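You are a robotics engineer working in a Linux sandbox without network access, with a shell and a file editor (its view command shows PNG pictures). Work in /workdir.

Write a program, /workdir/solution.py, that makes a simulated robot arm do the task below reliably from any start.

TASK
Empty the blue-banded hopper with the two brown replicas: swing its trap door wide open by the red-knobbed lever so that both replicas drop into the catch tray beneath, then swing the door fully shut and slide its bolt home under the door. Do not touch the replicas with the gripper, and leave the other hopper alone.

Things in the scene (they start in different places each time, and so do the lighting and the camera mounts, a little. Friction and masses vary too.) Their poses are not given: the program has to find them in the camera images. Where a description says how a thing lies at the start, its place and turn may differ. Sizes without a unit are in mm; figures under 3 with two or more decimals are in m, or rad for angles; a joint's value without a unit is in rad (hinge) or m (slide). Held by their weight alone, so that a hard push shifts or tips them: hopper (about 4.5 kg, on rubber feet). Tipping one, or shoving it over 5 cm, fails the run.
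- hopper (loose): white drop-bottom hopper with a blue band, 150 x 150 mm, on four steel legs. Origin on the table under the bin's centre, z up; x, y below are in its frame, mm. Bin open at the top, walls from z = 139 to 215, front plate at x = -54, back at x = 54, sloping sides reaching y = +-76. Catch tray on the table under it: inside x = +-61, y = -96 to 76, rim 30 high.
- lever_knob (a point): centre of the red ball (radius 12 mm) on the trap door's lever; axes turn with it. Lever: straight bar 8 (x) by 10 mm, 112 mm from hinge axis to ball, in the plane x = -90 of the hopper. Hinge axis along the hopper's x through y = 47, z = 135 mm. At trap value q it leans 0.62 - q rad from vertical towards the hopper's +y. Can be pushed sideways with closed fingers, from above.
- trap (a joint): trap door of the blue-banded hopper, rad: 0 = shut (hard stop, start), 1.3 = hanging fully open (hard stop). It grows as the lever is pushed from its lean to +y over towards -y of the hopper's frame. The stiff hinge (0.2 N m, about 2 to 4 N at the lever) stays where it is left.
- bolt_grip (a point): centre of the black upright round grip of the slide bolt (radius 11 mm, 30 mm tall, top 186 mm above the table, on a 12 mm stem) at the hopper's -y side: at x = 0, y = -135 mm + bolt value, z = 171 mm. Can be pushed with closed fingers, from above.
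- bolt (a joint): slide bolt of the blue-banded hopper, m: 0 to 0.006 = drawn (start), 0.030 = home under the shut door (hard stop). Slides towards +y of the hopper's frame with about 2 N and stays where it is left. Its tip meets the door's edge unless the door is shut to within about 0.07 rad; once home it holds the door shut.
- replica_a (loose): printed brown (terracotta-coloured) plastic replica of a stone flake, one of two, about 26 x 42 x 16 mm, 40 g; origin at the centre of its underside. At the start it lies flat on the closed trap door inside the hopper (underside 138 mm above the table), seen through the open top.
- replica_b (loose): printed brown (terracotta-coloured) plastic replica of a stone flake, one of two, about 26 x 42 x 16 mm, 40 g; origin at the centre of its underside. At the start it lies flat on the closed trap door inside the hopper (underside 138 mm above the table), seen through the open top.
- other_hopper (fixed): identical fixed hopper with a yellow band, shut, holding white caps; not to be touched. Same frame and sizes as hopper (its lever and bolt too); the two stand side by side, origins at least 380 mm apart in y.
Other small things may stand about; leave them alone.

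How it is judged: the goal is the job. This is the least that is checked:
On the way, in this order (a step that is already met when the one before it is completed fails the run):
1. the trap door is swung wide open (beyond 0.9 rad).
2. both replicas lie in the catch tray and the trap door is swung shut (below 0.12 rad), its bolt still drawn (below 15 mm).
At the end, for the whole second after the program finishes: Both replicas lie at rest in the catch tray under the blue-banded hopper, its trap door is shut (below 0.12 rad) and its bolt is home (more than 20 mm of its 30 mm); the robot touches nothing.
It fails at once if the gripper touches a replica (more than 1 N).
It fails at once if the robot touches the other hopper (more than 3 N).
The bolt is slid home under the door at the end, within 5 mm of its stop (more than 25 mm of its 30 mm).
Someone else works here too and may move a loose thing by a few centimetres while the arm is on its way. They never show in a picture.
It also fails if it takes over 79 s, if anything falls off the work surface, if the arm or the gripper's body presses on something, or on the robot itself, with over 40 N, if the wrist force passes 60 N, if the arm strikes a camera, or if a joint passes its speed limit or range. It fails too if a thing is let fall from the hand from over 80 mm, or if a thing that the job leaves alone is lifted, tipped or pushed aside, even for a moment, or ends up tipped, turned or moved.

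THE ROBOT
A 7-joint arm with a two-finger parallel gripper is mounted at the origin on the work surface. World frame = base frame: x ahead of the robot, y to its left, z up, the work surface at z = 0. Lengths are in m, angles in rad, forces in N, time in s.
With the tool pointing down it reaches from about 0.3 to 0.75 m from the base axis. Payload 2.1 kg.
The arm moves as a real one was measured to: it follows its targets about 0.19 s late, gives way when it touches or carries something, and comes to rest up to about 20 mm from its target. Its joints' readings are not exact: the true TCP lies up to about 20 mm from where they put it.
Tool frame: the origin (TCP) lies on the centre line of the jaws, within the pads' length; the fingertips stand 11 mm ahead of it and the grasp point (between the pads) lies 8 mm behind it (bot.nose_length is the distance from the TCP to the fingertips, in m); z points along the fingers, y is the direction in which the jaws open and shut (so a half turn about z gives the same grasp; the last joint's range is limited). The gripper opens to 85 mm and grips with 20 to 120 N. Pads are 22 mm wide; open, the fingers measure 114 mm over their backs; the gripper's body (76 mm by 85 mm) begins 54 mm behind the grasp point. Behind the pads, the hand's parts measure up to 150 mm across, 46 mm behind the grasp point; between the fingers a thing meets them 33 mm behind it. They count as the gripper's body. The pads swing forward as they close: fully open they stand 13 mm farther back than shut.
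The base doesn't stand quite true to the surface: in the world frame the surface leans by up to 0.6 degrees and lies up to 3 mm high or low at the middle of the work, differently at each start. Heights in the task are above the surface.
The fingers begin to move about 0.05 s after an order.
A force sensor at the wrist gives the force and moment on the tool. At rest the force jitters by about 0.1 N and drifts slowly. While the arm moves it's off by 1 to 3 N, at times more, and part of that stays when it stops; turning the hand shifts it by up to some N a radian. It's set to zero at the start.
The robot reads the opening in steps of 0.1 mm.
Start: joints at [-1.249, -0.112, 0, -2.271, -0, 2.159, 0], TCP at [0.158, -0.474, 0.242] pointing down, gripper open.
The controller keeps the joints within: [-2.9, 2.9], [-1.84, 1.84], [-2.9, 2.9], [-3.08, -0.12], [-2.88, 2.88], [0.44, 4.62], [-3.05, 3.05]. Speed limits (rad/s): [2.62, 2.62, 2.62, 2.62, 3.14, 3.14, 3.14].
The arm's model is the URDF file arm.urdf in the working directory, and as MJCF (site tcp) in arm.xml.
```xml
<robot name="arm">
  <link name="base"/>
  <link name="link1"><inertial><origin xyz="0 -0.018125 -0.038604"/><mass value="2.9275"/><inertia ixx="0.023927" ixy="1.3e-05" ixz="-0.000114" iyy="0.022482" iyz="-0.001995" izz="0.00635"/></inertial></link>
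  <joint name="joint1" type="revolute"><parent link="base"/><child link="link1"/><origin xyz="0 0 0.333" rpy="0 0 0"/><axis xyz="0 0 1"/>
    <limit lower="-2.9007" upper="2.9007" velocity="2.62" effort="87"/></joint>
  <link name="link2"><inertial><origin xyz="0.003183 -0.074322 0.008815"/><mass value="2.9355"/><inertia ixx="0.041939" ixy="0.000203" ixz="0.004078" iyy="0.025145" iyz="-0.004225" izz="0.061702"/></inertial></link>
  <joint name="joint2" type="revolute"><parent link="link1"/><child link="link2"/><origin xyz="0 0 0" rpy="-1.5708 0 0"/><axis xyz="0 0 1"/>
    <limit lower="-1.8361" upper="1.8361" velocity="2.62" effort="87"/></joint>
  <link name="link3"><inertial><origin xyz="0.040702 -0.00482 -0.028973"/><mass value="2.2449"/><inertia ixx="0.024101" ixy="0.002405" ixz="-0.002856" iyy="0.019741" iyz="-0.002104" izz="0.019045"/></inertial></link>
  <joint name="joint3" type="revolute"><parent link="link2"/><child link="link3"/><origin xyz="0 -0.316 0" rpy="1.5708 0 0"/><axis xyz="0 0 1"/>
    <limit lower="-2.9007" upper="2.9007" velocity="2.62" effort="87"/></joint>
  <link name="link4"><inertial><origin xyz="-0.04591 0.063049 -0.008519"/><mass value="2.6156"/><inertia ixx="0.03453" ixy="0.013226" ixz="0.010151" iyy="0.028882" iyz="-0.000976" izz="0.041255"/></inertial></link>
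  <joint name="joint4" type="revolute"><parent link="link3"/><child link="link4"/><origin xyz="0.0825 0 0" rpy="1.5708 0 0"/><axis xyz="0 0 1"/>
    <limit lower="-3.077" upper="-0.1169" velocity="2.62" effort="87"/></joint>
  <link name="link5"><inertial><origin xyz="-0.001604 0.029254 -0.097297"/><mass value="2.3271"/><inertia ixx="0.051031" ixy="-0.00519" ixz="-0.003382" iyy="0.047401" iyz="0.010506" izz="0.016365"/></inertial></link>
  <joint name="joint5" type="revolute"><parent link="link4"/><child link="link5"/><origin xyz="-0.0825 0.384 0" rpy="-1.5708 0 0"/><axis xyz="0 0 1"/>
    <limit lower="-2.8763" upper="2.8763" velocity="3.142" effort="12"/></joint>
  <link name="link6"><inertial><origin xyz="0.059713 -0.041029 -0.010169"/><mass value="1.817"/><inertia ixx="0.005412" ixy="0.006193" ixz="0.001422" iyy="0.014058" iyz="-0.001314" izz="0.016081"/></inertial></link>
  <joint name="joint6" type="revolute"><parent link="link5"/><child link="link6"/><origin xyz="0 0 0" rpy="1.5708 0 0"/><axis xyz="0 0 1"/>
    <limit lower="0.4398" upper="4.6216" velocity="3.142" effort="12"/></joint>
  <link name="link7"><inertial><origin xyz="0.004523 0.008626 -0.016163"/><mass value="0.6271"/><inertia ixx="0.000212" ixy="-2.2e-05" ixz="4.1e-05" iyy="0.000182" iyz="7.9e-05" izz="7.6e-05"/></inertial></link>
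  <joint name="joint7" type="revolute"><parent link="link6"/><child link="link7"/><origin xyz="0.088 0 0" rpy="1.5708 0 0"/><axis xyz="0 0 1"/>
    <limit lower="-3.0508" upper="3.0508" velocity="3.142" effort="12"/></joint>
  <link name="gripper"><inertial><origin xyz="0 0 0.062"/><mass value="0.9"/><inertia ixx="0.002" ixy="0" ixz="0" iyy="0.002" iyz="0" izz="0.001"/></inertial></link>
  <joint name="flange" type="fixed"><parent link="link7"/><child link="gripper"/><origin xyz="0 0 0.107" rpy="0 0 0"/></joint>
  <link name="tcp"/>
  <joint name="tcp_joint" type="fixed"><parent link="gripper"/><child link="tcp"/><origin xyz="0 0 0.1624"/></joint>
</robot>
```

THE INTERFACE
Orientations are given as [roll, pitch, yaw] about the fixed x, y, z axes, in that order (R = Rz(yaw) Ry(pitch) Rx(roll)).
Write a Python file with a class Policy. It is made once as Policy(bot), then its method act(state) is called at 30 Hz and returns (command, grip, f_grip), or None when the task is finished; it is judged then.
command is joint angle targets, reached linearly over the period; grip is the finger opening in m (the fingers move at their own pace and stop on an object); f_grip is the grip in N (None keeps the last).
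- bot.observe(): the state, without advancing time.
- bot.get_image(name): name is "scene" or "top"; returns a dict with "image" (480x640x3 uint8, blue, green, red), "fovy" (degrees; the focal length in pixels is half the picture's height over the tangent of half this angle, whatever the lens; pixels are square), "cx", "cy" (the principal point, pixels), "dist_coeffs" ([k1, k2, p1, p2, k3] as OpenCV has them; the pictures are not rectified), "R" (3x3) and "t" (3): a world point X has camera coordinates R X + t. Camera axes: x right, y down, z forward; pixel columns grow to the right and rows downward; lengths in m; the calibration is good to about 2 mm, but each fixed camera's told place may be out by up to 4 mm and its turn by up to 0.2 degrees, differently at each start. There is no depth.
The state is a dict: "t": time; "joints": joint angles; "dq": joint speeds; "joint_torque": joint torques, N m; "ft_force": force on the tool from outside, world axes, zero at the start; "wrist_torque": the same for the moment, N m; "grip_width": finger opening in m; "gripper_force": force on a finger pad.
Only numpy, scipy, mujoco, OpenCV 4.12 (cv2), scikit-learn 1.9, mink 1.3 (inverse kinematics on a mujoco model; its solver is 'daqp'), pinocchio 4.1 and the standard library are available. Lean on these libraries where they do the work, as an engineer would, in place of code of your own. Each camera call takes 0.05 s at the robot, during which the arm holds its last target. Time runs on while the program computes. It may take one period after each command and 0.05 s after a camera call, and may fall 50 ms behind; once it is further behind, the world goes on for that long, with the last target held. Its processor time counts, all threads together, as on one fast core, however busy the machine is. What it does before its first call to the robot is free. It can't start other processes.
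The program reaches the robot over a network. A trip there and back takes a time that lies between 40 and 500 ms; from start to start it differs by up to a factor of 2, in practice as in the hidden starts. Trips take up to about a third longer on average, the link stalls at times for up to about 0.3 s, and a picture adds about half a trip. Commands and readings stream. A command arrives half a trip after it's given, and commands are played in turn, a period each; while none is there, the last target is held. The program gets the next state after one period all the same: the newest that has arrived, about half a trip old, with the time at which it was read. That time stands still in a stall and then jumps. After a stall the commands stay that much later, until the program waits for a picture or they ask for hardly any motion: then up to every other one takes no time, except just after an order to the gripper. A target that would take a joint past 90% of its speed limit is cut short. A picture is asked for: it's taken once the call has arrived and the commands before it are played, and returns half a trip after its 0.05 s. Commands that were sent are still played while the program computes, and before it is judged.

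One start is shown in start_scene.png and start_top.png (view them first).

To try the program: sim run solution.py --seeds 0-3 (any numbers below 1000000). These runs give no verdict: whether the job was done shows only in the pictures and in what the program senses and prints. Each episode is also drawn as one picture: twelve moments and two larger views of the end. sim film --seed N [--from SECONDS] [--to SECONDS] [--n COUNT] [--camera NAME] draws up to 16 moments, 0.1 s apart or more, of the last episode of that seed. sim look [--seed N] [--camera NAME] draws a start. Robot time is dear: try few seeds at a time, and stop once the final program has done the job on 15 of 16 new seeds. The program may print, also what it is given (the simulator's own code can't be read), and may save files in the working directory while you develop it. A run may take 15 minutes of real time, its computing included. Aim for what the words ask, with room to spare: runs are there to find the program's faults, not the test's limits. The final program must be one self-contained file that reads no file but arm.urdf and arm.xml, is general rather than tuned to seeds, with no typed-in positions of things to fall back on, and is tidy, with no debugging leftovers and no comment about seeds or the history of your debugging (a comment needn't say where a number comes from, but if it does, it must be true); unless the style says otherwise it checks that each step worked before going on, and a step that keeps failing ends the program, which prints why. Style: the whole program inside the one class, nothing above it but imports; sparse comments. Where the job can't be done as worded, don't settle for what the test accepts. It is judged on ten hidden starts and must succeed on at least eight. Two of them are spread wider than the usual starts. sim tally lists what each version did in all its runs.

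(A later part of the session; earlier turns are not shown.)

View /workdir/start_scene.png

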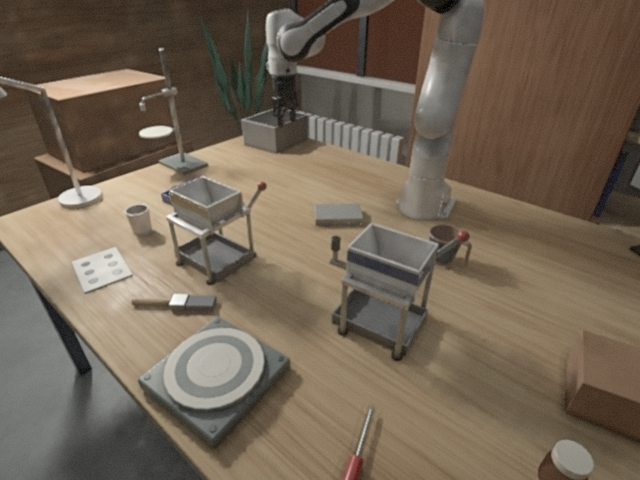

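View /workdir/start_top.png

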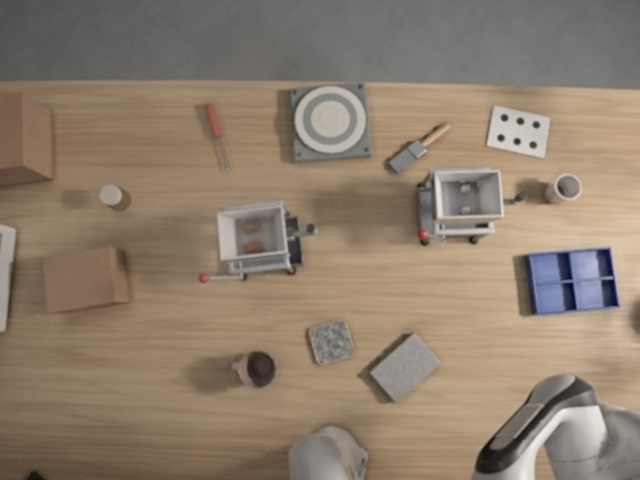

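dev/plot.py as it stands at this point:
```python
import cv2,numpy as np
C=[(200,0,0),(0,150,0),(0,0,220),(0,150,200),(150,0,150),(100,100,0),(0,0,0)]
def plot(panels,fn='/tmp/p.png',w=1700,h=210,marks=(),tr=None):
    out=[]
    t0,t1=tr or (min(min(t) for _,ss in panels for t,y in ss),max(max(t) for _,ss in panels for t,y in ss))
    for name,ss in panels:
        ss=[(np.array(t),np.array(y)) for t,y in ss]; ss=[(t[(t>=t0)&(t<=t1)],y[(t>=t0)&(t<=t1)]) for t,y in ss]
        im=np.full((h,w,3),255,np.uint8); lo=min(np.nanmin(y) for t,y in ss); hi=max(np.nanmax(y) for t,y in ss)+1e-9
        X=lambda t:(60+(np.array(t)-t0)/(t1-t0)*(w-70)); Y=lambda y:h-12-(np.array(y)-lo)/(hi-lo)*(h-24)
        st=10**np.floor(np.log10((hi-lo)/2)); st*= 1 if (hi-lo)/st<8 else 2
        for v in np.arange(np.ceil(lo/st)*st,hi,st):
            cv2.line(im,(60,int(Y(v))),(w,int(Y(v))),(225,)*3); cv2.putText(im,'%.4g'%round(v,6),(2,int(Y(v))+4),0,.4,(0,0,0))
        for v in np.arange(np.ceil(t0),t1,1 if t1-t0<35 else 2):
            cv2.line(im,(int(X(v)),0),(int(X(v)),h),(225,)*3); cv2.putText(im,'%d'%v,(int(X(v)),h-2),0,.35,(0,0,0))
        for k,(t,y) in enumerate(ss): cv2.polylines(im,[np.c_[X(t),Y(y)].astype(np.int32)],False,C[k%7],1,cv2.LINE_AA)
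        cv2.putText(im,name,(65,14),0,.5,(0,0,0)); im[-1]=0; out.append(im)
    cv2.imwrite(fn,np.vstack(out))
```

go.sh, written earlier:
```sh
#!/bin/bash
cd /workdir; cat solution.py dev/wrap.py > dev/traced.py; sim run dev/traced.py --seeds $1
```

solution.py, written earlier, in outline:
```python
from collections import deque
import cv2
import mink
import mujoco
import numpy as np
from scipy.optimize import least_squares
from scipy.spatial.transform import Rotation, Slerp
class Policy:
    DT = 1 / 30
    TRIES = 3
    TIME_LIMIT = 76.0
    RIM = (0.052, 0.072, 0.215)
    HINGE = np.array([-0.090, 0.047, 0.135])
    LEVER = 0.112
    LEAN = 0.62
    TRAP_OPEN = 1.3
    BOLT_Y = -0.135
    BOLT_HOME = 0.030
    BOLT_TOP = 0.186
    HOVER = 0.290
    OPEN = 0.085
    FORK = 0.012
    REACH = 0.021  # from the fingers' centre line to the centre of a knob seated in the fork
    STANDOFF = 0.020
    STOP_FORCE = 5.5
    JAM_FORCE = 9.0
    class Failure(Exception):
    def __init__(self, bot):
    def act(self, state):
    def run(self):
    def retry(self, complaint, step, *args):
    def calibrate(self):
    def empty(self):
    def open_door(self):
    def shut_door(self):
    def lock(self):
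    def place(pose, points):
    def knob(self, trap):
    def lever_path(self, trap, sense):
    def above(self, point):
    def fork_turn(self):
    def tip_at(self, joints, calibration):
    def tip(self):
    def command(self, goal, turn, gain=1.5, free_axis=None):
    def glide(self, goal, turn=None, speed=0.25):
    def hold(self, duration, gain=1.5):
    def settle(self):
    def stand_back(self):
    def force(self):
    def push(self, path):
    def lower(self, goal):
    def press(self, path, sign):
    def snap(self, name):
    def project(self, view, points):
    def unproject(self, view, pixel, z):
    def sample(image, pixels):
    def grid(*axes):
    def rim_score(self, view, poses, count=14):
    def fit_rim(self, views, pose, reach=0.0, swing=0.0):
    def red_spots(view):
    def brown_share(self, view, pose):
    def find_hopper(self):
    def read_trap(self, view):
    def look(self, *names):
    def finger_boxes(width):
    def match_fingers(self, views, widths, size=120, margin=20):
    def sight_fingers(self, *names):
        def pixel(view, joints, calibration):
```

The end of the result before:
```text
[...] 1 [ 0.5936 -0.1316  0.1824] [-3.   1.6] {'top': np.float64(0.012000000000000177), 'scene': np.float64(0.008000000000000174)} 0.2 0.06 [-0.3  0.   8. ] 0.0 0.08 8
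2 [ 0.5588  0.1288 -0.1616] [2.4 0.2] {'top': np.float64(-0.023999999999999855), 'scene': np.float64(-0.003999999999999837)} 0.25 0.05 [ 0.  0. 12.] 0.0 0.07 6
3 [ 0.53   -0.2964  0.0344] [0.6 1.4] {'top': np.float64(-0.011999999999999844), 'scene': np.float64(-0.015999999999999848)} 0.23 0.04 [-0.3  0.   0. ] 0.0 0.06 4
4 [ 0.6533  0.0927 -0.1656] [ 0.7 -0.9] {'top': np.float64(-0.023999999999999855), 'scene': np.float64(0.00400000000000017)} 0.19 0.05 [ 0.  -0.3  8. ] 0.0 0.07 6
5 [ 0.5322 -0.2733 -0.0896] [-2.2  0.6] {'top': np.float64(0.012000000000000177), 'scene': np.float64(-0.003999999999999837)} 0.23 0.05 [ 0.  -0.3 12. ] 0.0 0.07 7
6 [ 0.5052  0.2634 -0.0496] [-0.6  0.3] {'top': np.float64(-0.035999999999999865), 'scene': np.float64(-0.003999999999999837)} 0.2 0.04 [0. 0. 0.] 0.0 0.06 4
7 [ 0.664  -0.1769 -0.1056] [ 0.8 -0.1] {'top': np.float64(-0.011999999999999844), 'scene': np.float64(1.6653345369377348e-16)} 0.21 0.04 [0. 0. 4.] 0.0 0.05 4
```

```bash
cd /workdir; time dev/go.sh 6
```

```text
seed 6: ran (51.97 s, 0.08 s of it while the program computed)
  peaks (forces smoothed over 0.04 s; joint_speed as a share of its limit): {'wrist_N': 8.06, 'joint_speed': 0.67}
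  printed:
      0.5 found [ 0.5052  0.2635 -0.0496] [-0.7  0.3] {'top': 0.45, 'scene': 0.42} {'top': -0.036, 'scene': -0.004} brown 0.2022
      6.2 look ('scene', 'top') moved [0. 0. 0.] trap 0.0 [0.42, 0.45] brown 0.1989
      7.5 look ('scene', 'top') moved [0. 0. 0.] trap 0.0 [0.42, 0.45] brown 0.2078
      7.5 fingers scene [-0.4  2.4] 0.69
      7.5 fingers top [2.6 5.2] 0.59
     11.1 fingers scene [ 2.6 -1.6] 0.49
     21.3 push -> 0.0007
     22.4 look ('scene',) moved [ 0.  -0.3  0. ] trap 1.28 [0.41]
     25.5 look ('scene',) moved [0. 0. 8.] trap 1.276 [0.41]
     32.9 push -> -0.0036
     35.5 look ('scene', 'top') moved [-0.3  0.3 -8. ] trap 0.03 [0.42, 0.43] brown 0.0
     39.2 fingers scene [-0.4  0. ] 0.76
     47.9 push -> -0.0026
     50.5 look ('scene', 'top') moved [-0.3  0.   0. ] trap 0.03 [0.42, 0.44] brown 0.0
    Done: hopper empty, door shut, bolt home
    saved 65658 cal [  2.8  -1.5   4.4  -6.4  20.4 -18.8   0.   -3.6  -0.8  -2.2]
seed 6 drawn, picture: /workdir/pics/film_10_6.png
1 run

real	0m52.670s
user	0m0.032s
sys	0m0.003s
```

```bash
cd /workdir; cat > dev/an.py <<'E'
import sys; sys.path.insert(0,'dev'); sys.path.insert(0,'.')
from plot import *; import pickle
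d=pickle.load(open('data/r_%s.pkl'%sys.argv[1],'rb')); log=d['log']; h=d['hopper']
c,s=np.cos(h[2]),np.sin(h[2]); R=np.array([[c,-s,0],[s,c,0],[0,0,1]])
t=np.array([l[0]['t'] for l in log]); L=lambda k:(np.array([l[k] for l in log])-[h[0],h[1],0])@R*1e3
G,P=L(2),L(3); T=np.array([l[4] for l in log])@R*1e3; F=np.array([l[0]['ft_force'] for l in log])@R
tr=(float(sys.argv[2]),float(sys.argv[3])) if len(sys.argv)>2 else (8,t[-1])
plot([(n,[(t,G[:,i]),(t,P[:,i])]) for i,n in enumerate('xyz')]+[('x err',[(t,np.clip(P[:,0]-G[:,0],-10,10))]),('trim',[(t,T[:,i]) for i in range(3)]),('F',[(t,F[:,i]) for i in range(3)])],tr=tr,h=260)
E
python dev/an.py 65658
```

View /tmp/p.png

View /workdir/pics/film_10_6.png

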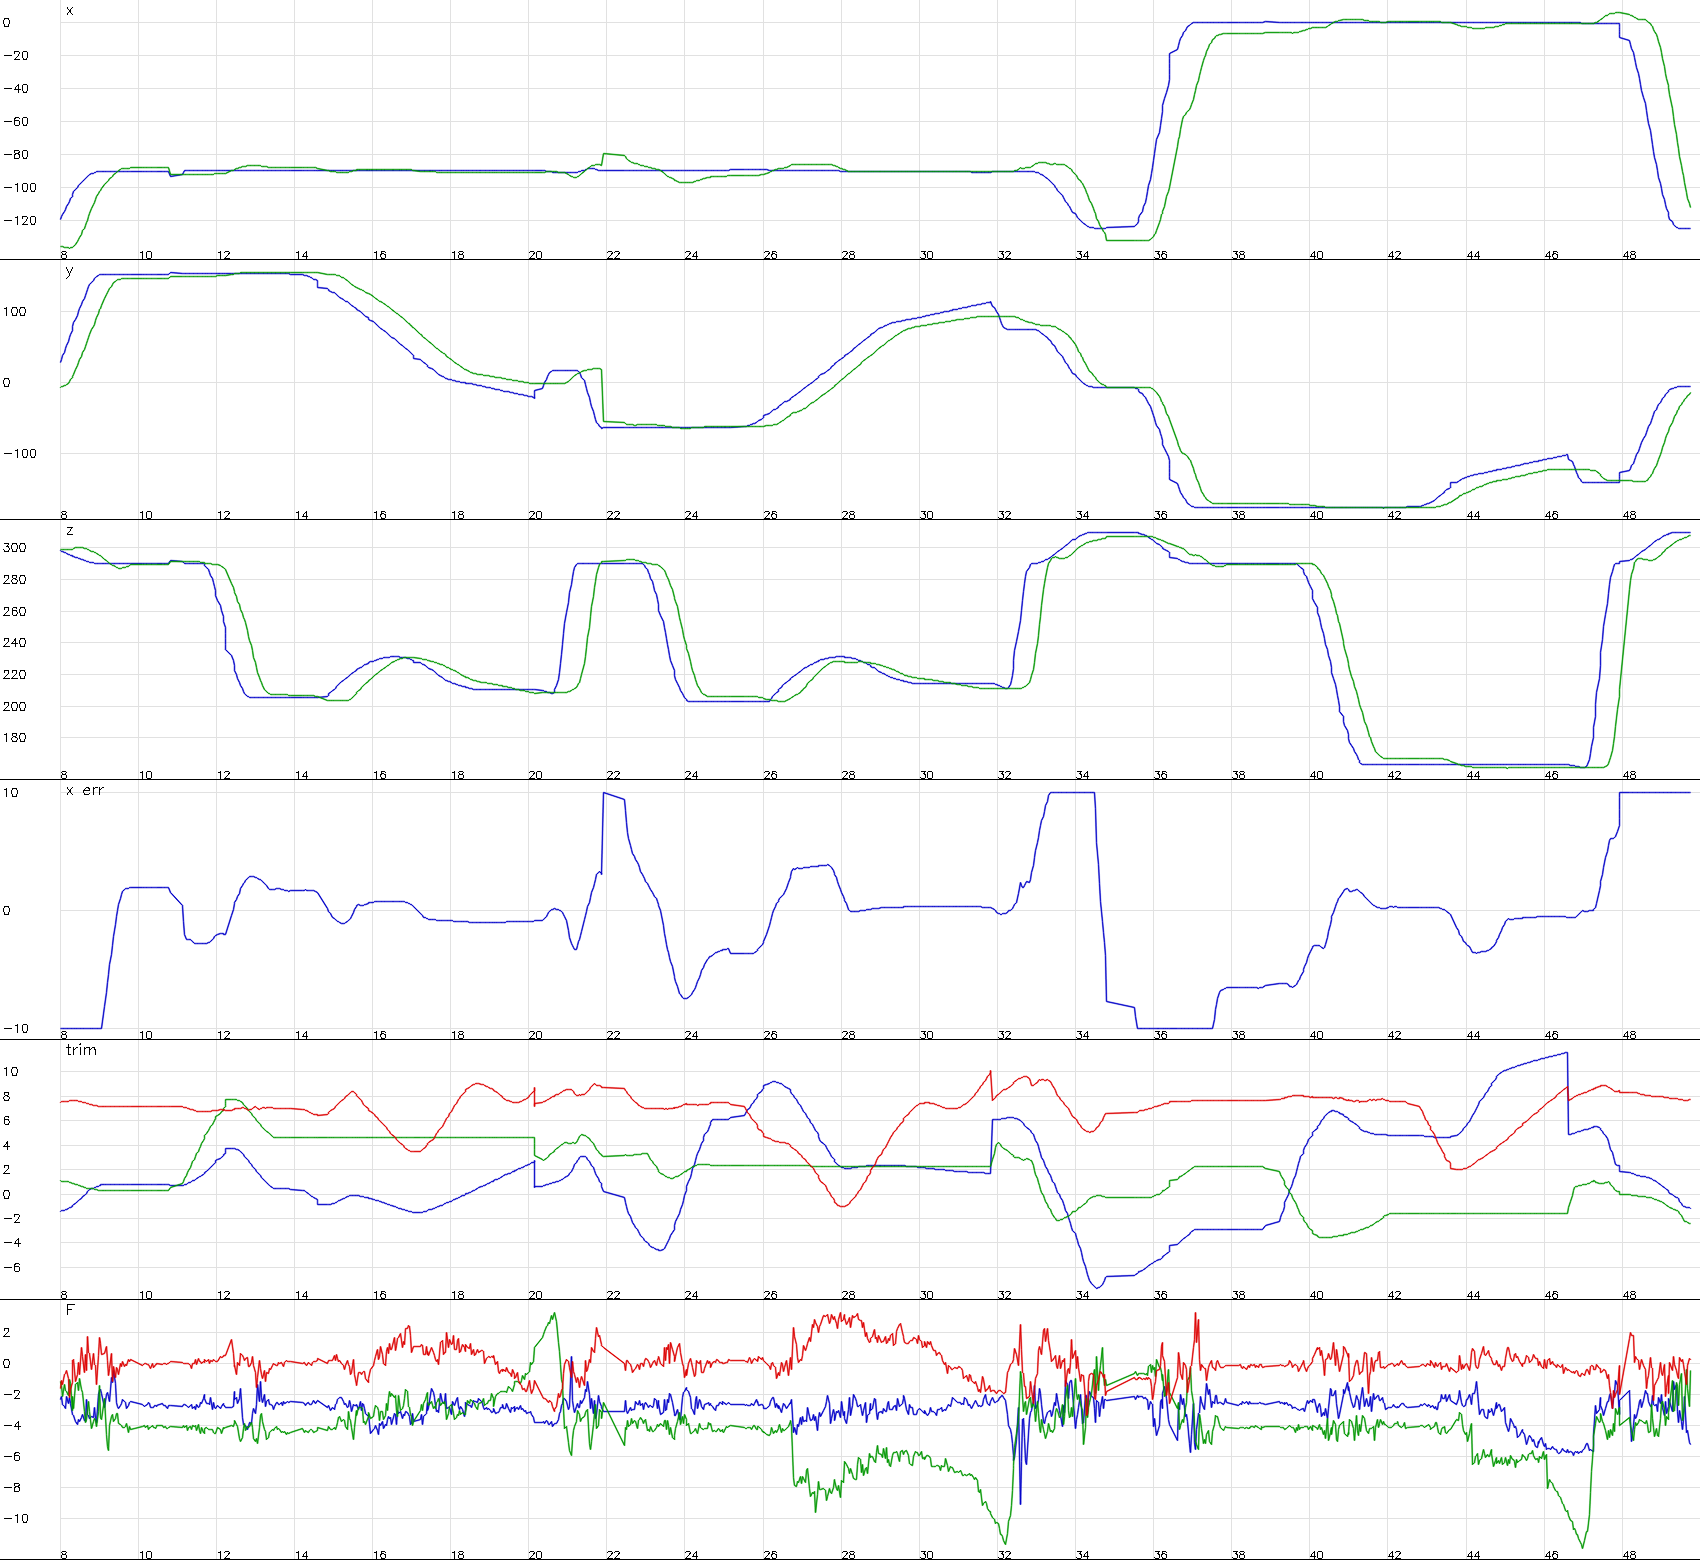

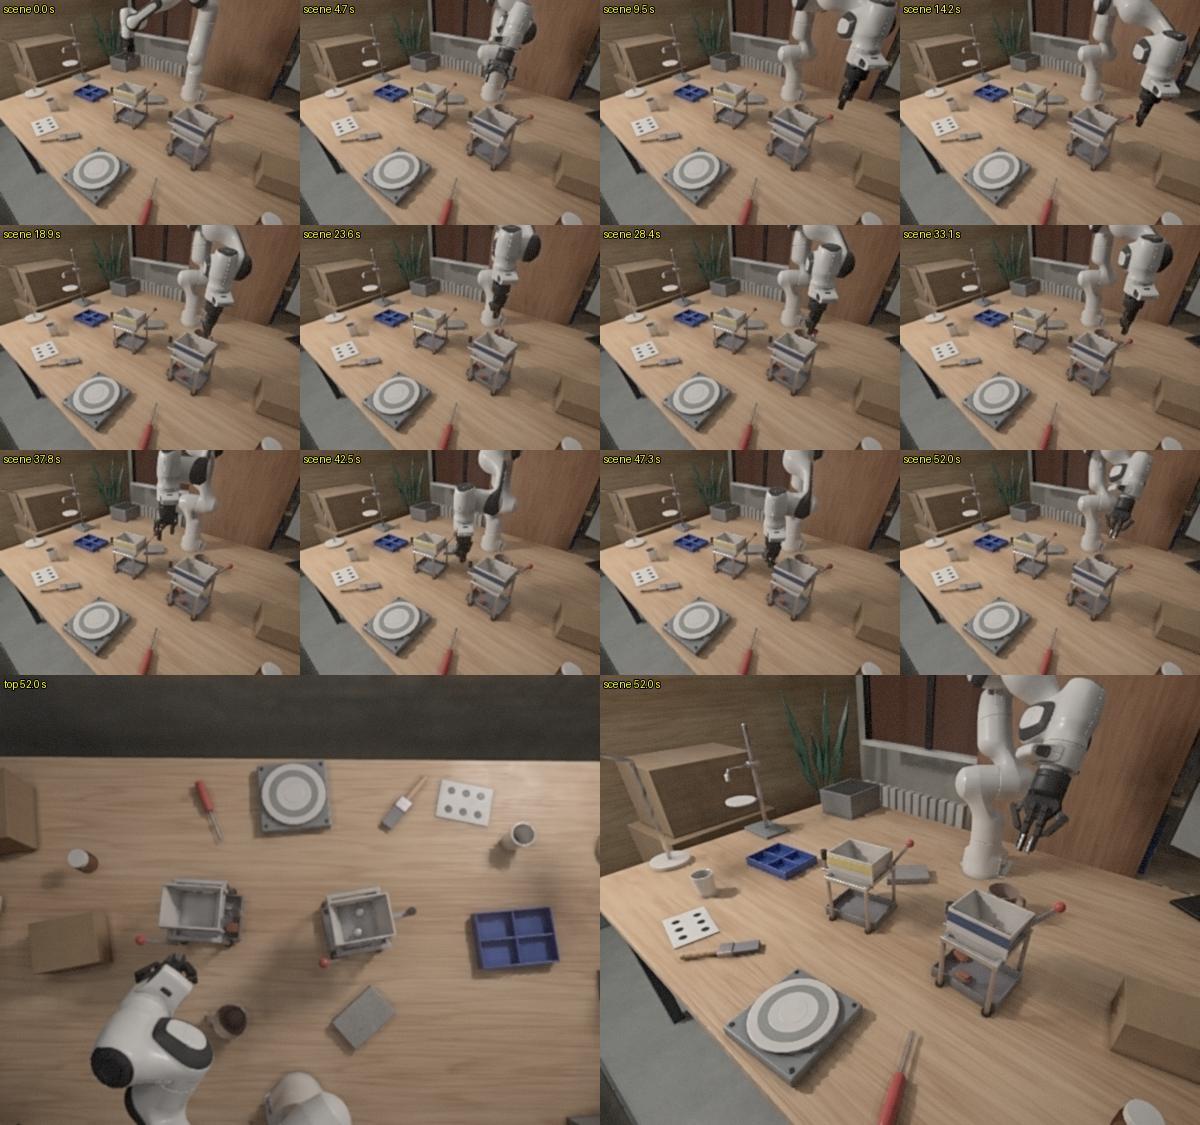

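```bash
cd /workdir; cat > dev/loc.py <<'E'
"""Own rough model of arm + hopper; vision is stubbed with the true pose plus a chosen error."""
import sys,importlib; sys.path.insert(0,'.')
import numpy as np, mujoco
from collections import deque
import solution
def episode(seed,err=0.,trip=None,cls=None,verbose=False,wide=False):
    r=np.random.default_rng(seed)
    H=np.array([r.uniform(.46,.68),r.choice([-1,1])*r.uniform(.09,.33),r.uniform(-.4,.4)])
    if wide: H=np.array([r.choice([.41,.72]),r.uniform(-.4,.4),r.choice([-.7,.7])])
    trip=trip or r.uniform(.1,.22); fs=r.uniform(.8,1.25,7); mu=r.uniform(.4,1.)
    x=open('arm.xml').read()
    for j,f in enumerate(np.array([.6,1.1,.62,.9,.87,.6,.36])*fs): x=x.replace(f'name="joint{j+1}"',f'name="joint{j+1}" frictionloss="{f}" solreffriction="0.004 1" solimpfriction=".99 .999 .001"')
    x=x.replace('<site name="tcp"',''.join(f'<geom name="f{s}" type="box" size=".011 .004 .0187" pos="0 {s*.01} .1547" mass="0" friction="{mu}" priority="1" contype="2" conaffinity="1"/><geom type="box" size=".009 .004 .02" pos="0 {s*.0165} .143" mass="0" contype="2" conaffinity="1"/>' for s in(1,-1))+'<site name="tcp"')
    hop=f'''<geom type="plane" size="2 2 .1"/><body pos="{H[0]} {H[1]} 0" euler="0 0 {H[2]}"><freejoint/><inertial pos="0 0 .1" mass="4" diaginertia=".03 .03 .02"/>
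    <geom name="bin" type="box" size=".055 .076 .02" pos="0 0 .195"/><geom type="box" size=".075 .075 .006" pos="0 0 .135"/>'''+''.join(f'<geom type="sphere" size=".008" pos="{a} {b} .008"/>' for a in(-.066,.066) for b in(-.066,.066))+f'''
    <body pos="-.09 .047 .135" euler="-.62 0 0"><joint name="trap" axis="1 0 0" range="0 1.3" frictionloss="{r.uniform(.17,.3)}" armature=".002" solreffriction=".004 1" solimpfriction=".99 .999 .001" solreflimit=".004 1"/><geom type="box" size=".004 .005 .056" pos="0 0 .056" mass=".01"/><geom name="ball" type="sphere" size=".012" pos="0 0 .112" mass=".01"/></body>
    <body pos="0 -.135 .171"><joint name="bolt" type="slide" axis="0 1 0" range="0 .03" frictionloss="{r.uniform(1.5,2.8)}" armature=".3" solreffriction=".004 1" solimpfriction=".99 .999 .001" solreflimit=".004 1"/><geom type="cylinder" size=".011 .015" mass=".05"/></body></body></worldbody>'''
    x=x.replace('</worldbody>',hop).replace('<worldbody>','<option timestep=".00166667" integrator="implicitfast" cone="elliptic"/><worldbody>')
    m=mujoco.MjModel.from_xml_string(x);d=mujoco.MjData(m); q0=np.array([-1.249,-.112,0,-2.271,0,2.159,0]); d.qpos[:7]=q0; mujoco.mj_forward(m,d)
    e=r.normal(size=3); e*=err/np.linalg.norm(e)
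    S=dict(cmd=q0.copy(),grip=.085,w=.085,peak=0,tilt=0,binhit=0,maxtrap=0); J=np.zeros((6,m.nv)); gb=m.body('gripper').id; states=[]; n=max(1,round(trip*15)); Q=deque()
    def tick(c):
        a=S['cmd']; S['cmd']=c
        for i in range(20):
            mujoco.mj_jacSite(m,d,J[:3],J[3:],0); j=J[:,:7]
            K=np.diag([40,30,50,25,35,25,10.])+j.T@(np.array([400]*3+[15]*3)[:,None]*j); Dm=np.diag([4,6,5,5,3,2,1.])+j.T@(np.array([37]*3+[2]*3)[:,None]*j)
            S['f']=S.get('f',a)+(a+(c-a)*(i+1)/20-S.get('f',a))*.03
            d.qfrc_applied[:7]=K@(S['f']-d.qpos[:7])-Dm@d.qvel[:7]+d.qfrc_bias[:7]+j[2]*-4.7
            mujoco.mj_step(m,d)
        mujoco.mj_rnePostConstraint(m,d); F=d.cfrc_ext[gb,3:].copy(); S['peak']=max(S['peak'],np.linalg.norm(F))
        S['tilt']=max(S['tilt'],2*np.hypot(*d.qpos[11:13])); S['maxtrap']=max(S['maxtrap'],d.qpos[14])
        if any(m.geom('bin').id in c.geom for c in d.contact): S['binhit']=1
        S['w']+=np.clip(S['grip']-S['w'],-.005,.005)
        states.append(dict(t=d.time,joints=d.qpos[:7].copy(),dq=d.qvel[:7].copy(),ft_force=F+r.normal(size=3)*min(1.2,.1+2.5*np.abs(d.qvel[:7]).max()**.7),grip_width=S['w']))
    class Bot: nose_length=.011
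    class P(cls or solution.Policy):
        def see(s):
            while Q: tick(Q.popleft())
            for i in range(2+2*n): tick(S['cmd'])
            s.state=states[-n]
            s.hopper=np.array([d.qpos[7],d.qpos[8],2*np.arctan2(d.qpos[13],d.qpos[10])]); s.trap=float(np.clip(d.qpos[14],0,1.3))
        def find_hopper(s):
            s.see();s.see(); s.views={'top':dict(eye=np.array([.33,0,1.29])),'scene':None}; s.calibration[7:]=e; s.other=None; s.goal=s.goal+e
        def look(s,*names):
            for k in names: s.see()
        def brown_share(s,*a): return 0
        def read_bolt(s,*a): return d.qpos[15]
        def in_tray(s,*a): return 2
        def sight_fingers(s,*names):
            for s.grip in (s.OPEN,s.FORK):
                yield from s.settle(); s.look(*names)
            return True
    p=P(Bot()); tick(q0); log=[]
    import io,contextlib; out=io.StringIO()
    with contextlib.redirect_stdout(out):
      while True:
        c=p.act(states[max(0,len(states)-n)])
        if c is None: break
        Q.append(np.array(c[0])); S['grip']=c[1]; log.append((p.state,c[0],p.goal.copy(),p.tip()[0],p.trim.copy(),p.hopper.copy()))
        tick(Q.popleft() if len(Q)>=n else S['cmd'])
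    c,s=np.cos(H[2]),np.sin(H[2]); R=np.array([[c,-s,0],[s,c,0],[0,0,1]])
    T=np.array([l[3] for l in log]); L=(T-[H[0],H[1],0])@R; low=(L[:,2]<.25)&(np.abs(L[:,1])<.2)&(np.abs(L[:,0])<.13); xe=np.where(L[low,0]<-.045,L[low,0]+.09,L[low,0])
    ok=d.qpos[14]<.07 and d.qpos[15]>.027 and S['maxtrap']>1.1 and S['tilt']<.02 and d.time<79
    if verbose:
        import pickle; pickle.dump(dict(log=log,hopper=H),open('data/r_loc.pkl','wb'))
    return f"{seed} {'ok ' if ok else 'BAD'} H={H.round(2)} e={(e@R*1e3).round(0)} t={d.time:.0f} trap={S['maxtrap']:.2f}/{d.qpos[14]:.3f} bolt={d.qpos[15]*1e3:.1f} F={S['peak']:.1f} tilt={S['tilt']:.3f} bin={S['binhit']} xerr={np.abs(xe).max()*1e3:.1f}/{xe.std()*1e3:.1f} "+out.getvalue().replace('\n','|').replace('Done: hopper empty, door shut, bolt home','')
if __name__=='__main__':
    from multiprocessing import Pool
    a=sys.argv; N=int(a[1]); err=float(a[2]); trip=float(a[3]) or None
    with Pool(4) as P:
        for l in P.starmap(episode,[(i,err,trip,None,i==0,len(a)>4) for i in range(N)]): print(l)
E
export OMP_NUM_THREADS=1 OPENBLAS_NUM_THREADS=1; time python dev/loc.py 8 0 0; python dev/an.py loc
python - <<'E'
import sys,pickle,numpy as np,cv2; sys.path.insert(0,'.')
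from solution import Policy
d=pickle.load(open('data/r_65658.pkl','rb'))
class B:
    nose_length=.011
    def observe(s): return None
    def get_image(s,n): return cur
p=Policy(B()); p.pixel_shift=d['shift']; p.hopper=d['hopper']
for n,cur,st,h in d['shots']:
    v=p.snap(n); sp=p.red_spots(v); u=p.project(v,p.place(p.hopper,p.knob(0.))); k=np.argmin(np.linalg.norm(sp-u,axis=1)); print(n,round(st['t'],1),p.read_trap(v),sp[k].round(2))
E
```

View /tmp/p.png

```text
0 ok  H=[ 0.6   0.1  -0.39] e=[0. 0. 0.] t=47 trap=1.30/0.006 bolt=30.0 F=11.8 tilt=0.001 bin=0 xerr=4.9/1.3 |
1 ok  H=[0.57 0.12 0.36] e=[0. 0. 0.] t=46 trap=1.30/-0.000 bolt=30.0 F=6.8 tilt=0.001 bin=0 xerr=4.1/1.9 |
2 ok  H=[ 0.52 -0.29 -0.33] e=[0. 0. 0.] t=48 trap=1.30/-0.000 bolt=30.0 F=8.0 tilt=0.001 bin=0 xerr=3.7/1.7 |
3 ok  H=[ 0.48 -0.28  0.07] e=[0. 0. 0.] t=45 trap=1.30/-0.000 bolt=30.0 F=7.9 tilt=0.001 bin=0 xerr=4.4/1.1 |
4 ok  H=[ 0.67  0.32 -0.34] e=[0. 0. 0.] t=62 trap=1.30/-0.000 bolt=30.0 F=8.2 tilt=0.001 bin=0 xerr=15.8/3.6 27.4 s: the door does not open||
5 ok  H=[ 0.64 -0.21 -0.17] e=[0. 0. 0.] t=46 trap=1.30/-0.000 bolt=30.0 F=6.5 tilt=0.001 bin=0 xerr=3.5/1.7 |
6 ok  H=[ 0.58  0.18 -0.1 ] e=[0. 0. 0.] t=49 trap=1.30/-0.000 bolt=30.0 F=9.0 tilt=0.001 bin=0 xerr=5.5/1.3 |
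7 ok  H=[ 0.6   0.28 -0.22] e=[0. 0. 0.] t=47 trap=1.30/-0.000 bolt=30.0 F=6.5 tilt=0.001 bin=0 xerr=5.0/1.1 |
top 0.2 -0.035999999999999865 [143.64 283.13]
scene 0.5 -0.003999999999999837 [495.37 246.73]
scene 6.0 -0.00799999999999984 [495.42 246.74]
top 6.2 -0.035999999999999865 [143.69 283.13]
scene 7.2 -0.003999999999999837 [495.41 246.71]
top 7.5 -0.035999999999999865 [143.66 283.14]
scene 10.1 -0.003999999999999837 [495.33 246.76]
scene 11.1 -0.00799999999999984 [495.39 246.76]
scene 14.2 -0.003999999999999837 [495.34 246.73]
scene 22.4 1.2800000000000014 [430.74 223.16]
scene 25.5 1.2840000000000014 [430.77 223.5 ]
scene 35.2 0.024000000000000188 [494.34 245.36]
top 35.5 -0.003999999999999837 [144.64 283.16]
scene 38.1 0.020000000000000184 [494.34 245.42]
scene 39.2 0.020000000000000184 [494.31 245.43]
scene 42.8 0.020000000000000184 [494.36 245.37]
scene 50.2 0.020000000000000184 [494.34 245.43]
top 50.5 1.6653345369377348e-16 [144.67 283.14]

real	0m3.945s
user	0m12.741s
sys	0m0.115s
```

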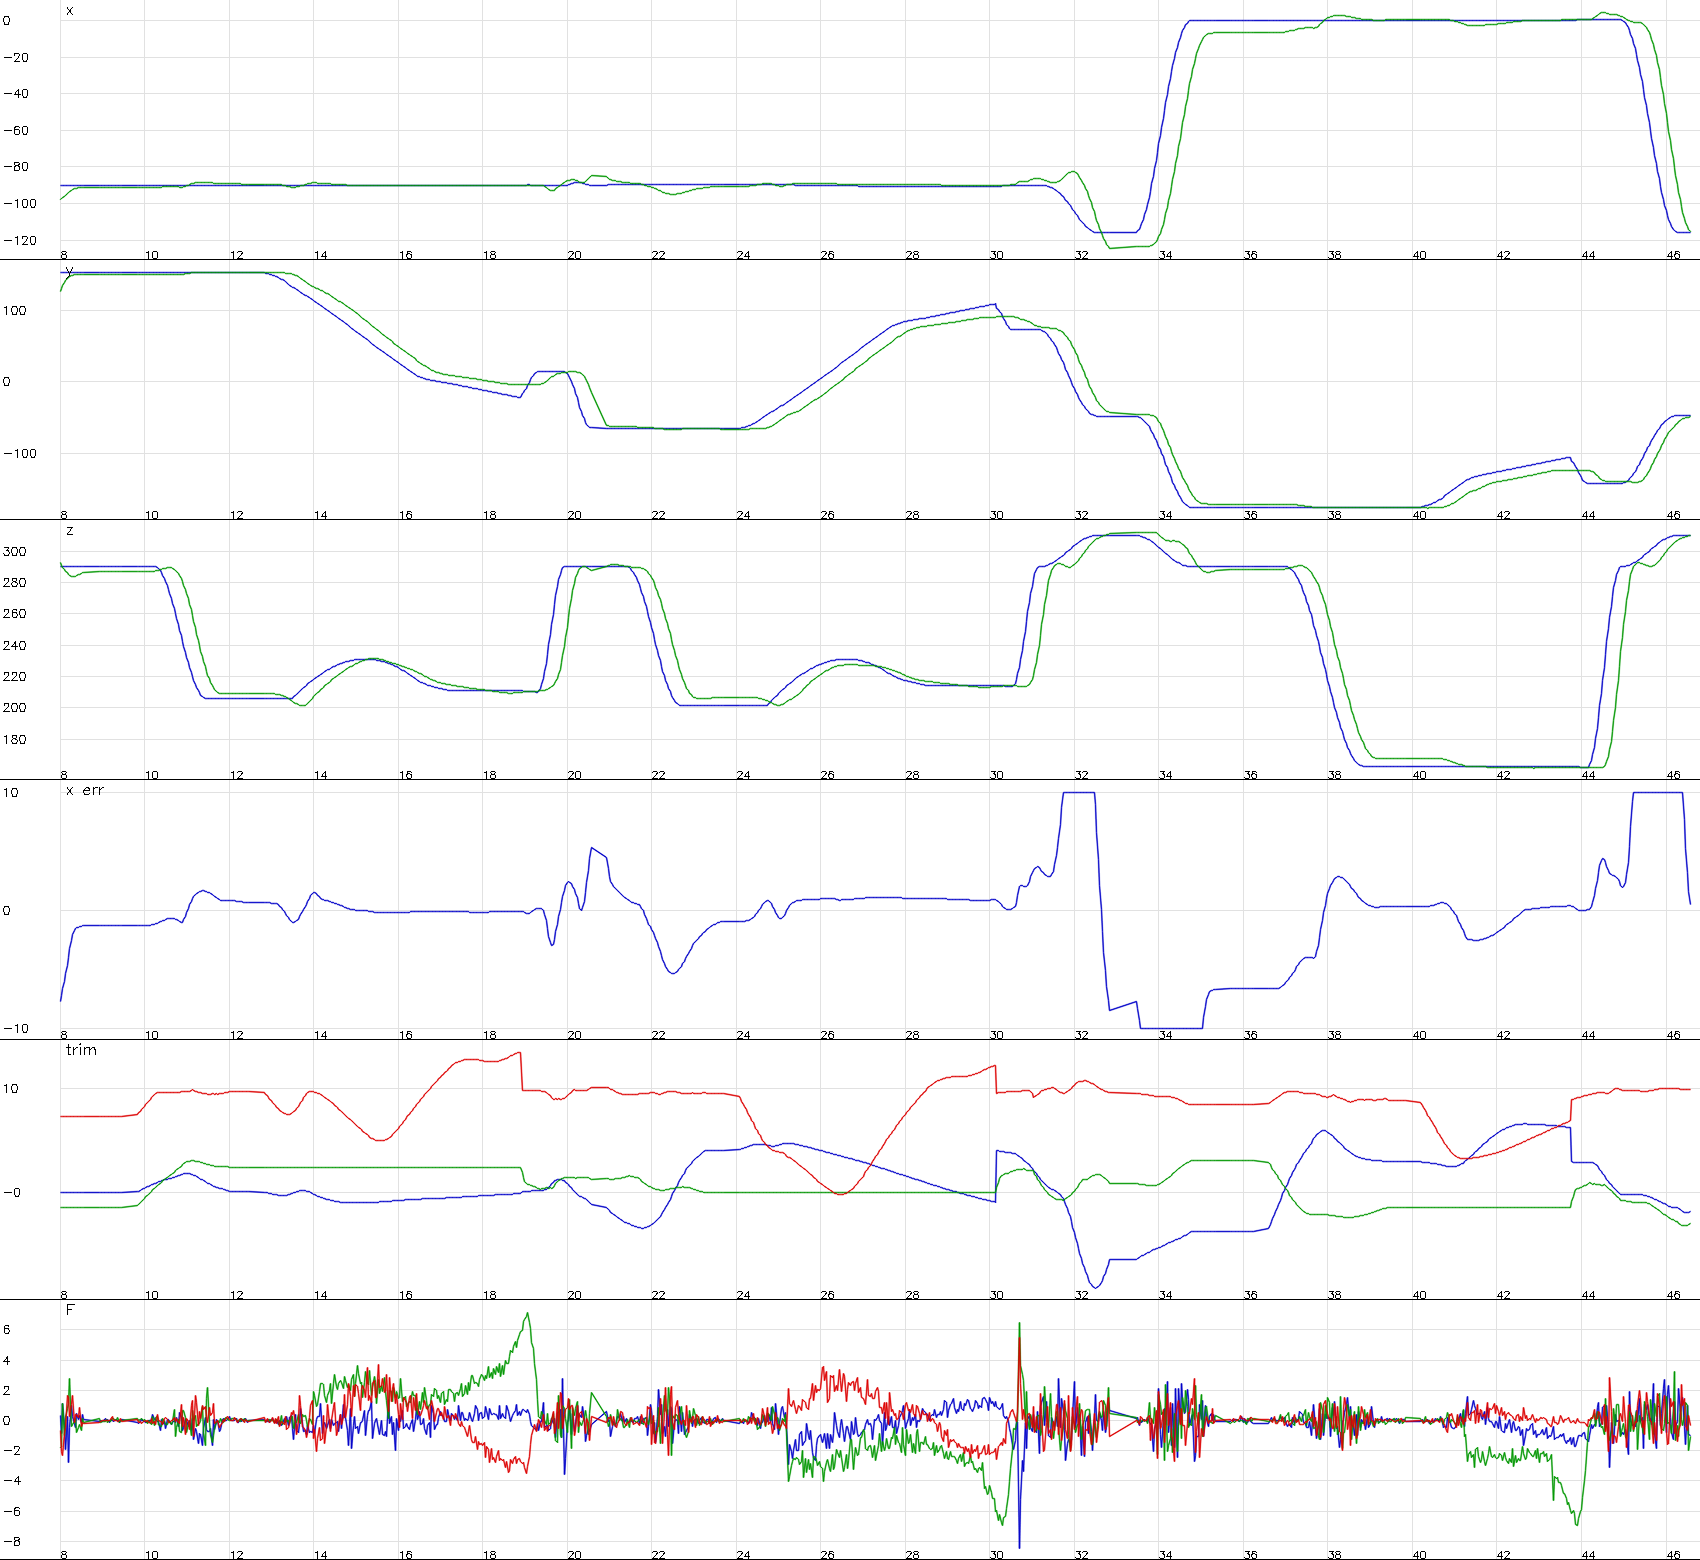

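```bash
cd /workdir; export OMP_NUM_THREADS=1 OPENBLAS_NUM_THREADS=1
sed -i "s|        S\['w'\]+=np.clip|        if verbose==2 and np.linalg.norm(F)>4: print(round(d.time,2),F.round(1),[(int(c.geom[0]),int(c.geom[1]),round(c.dist*1e3,2)) for c in d.contact if 0 not in c.geom],d.qpos[14:].round(3),file=sys.stderr)\n&|" dev/loc.py
python -c "
import sys; sys.path.insert(0,'dev'); import loc
print(loc.episode(0,verbose=2))" 2>&1 | awk '$1>29.9 && $1<31.5'
python -c "
import sys; sys.path.insert(0,'dev'); import loc
print(loc.episode(4,verbose=True))"; python dev/an.py loc 8 30
```

View /tmp/p.png

```text
29.93 [-0.8 -4.4 -2. ] [(12, 1, -0.31), (12, 3, -0.09)] [-0.  0.]
29.97 [-0.8 -4.6 -2. ] [(12, 1, -0.31), (12, 3, -0.11)] [-0.  0.]
30.0 [-0.9 -4.7 -2. ] [(12, 1, -0.32), (12, 3, -0.13)] [-0.  0.]
30.03 [-1.  -4.9 -2. ] [(12, 1, -0.32), (12, 3, -0.14)] [-0.  0.]
30.07 [-1.  -5.1 -1.9] [(12, 1, -0.33), (12, 3, -0.15)] [-0.  0.]
30.1 [-1.1 -5.3 -1.9] [(12, 1, -0.33), (12, 3, -0.17)] [-0.  0.]
30.13 [-1.2 -5.5 -1.9] [(12, 1, -0.34), (12, 3, -0.18)] [-0.  0.]
30.17 [-1.3 -5.7 -1.9] [(12, 1, -0.35), (12, 3, -0.19)] [-0.  0.]
30.2 [-1.4 -5.9 -1.9] [(12, 1, -0.35), (12, 3, -0.2)] [-0.  0.]
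30.23 [-1.4 -6.1 -1.8] [(12, 1, -0.36), (12, 3, -0.22)] [-0.  0.]
30.27 [-1.5 -6.3 -1.8] [(12, 1, -0.37), (12, 3, -0.23)] [-0.  0.]
30.3 [-1.6 -6.5 -1.8] [(12, 1, -0.37), (12, 3, -0.24)] [-0.  0.]
30.33 [-2.  -6.2 -1.4] [(12, 1, -0.38), (12, 3, -0.25)] [-0.  0.]
30.37 [-2.1 -6.  -0.9] [(12, 1, -0.37), (12, 3, -0.25)] [-0.  0.]
30.4 [-2.  -5.3 -0.5] [(12, 1, -0.35), (12, 3, -0.26)] [-0.  0.]
30.43 [-2.  -4.4 -0. ] [(12, 1, -0.32), (12, 3, -0.25)] [-0.  0.]
30.47 [-1.9 -3.5  0.3] [(12, 1, -0.28), (12, 3, -0.23)] [-0.  0.]
30.7 [-5.8  8.8  5.3] [(3, 11, -0.01), (3, 11, -0.02), (3, 11, -0.01)] [-0.  0.]
30.73 [-3.3  5.6  2.6] [(3, 11, -0.1), (3, 11, -0.1), (3, 11, -0.09)] [0.002 0.   ]
4 ok  H=[ 0.67  0.32 -0.34] e=[0. 0. 0.] t=62 trap=1.30/-0.000 bolt=30.0 F=8.2 tilt=0.001 bin=0 xerr=15.8/3.6 27.4 s: the door does not open||
```

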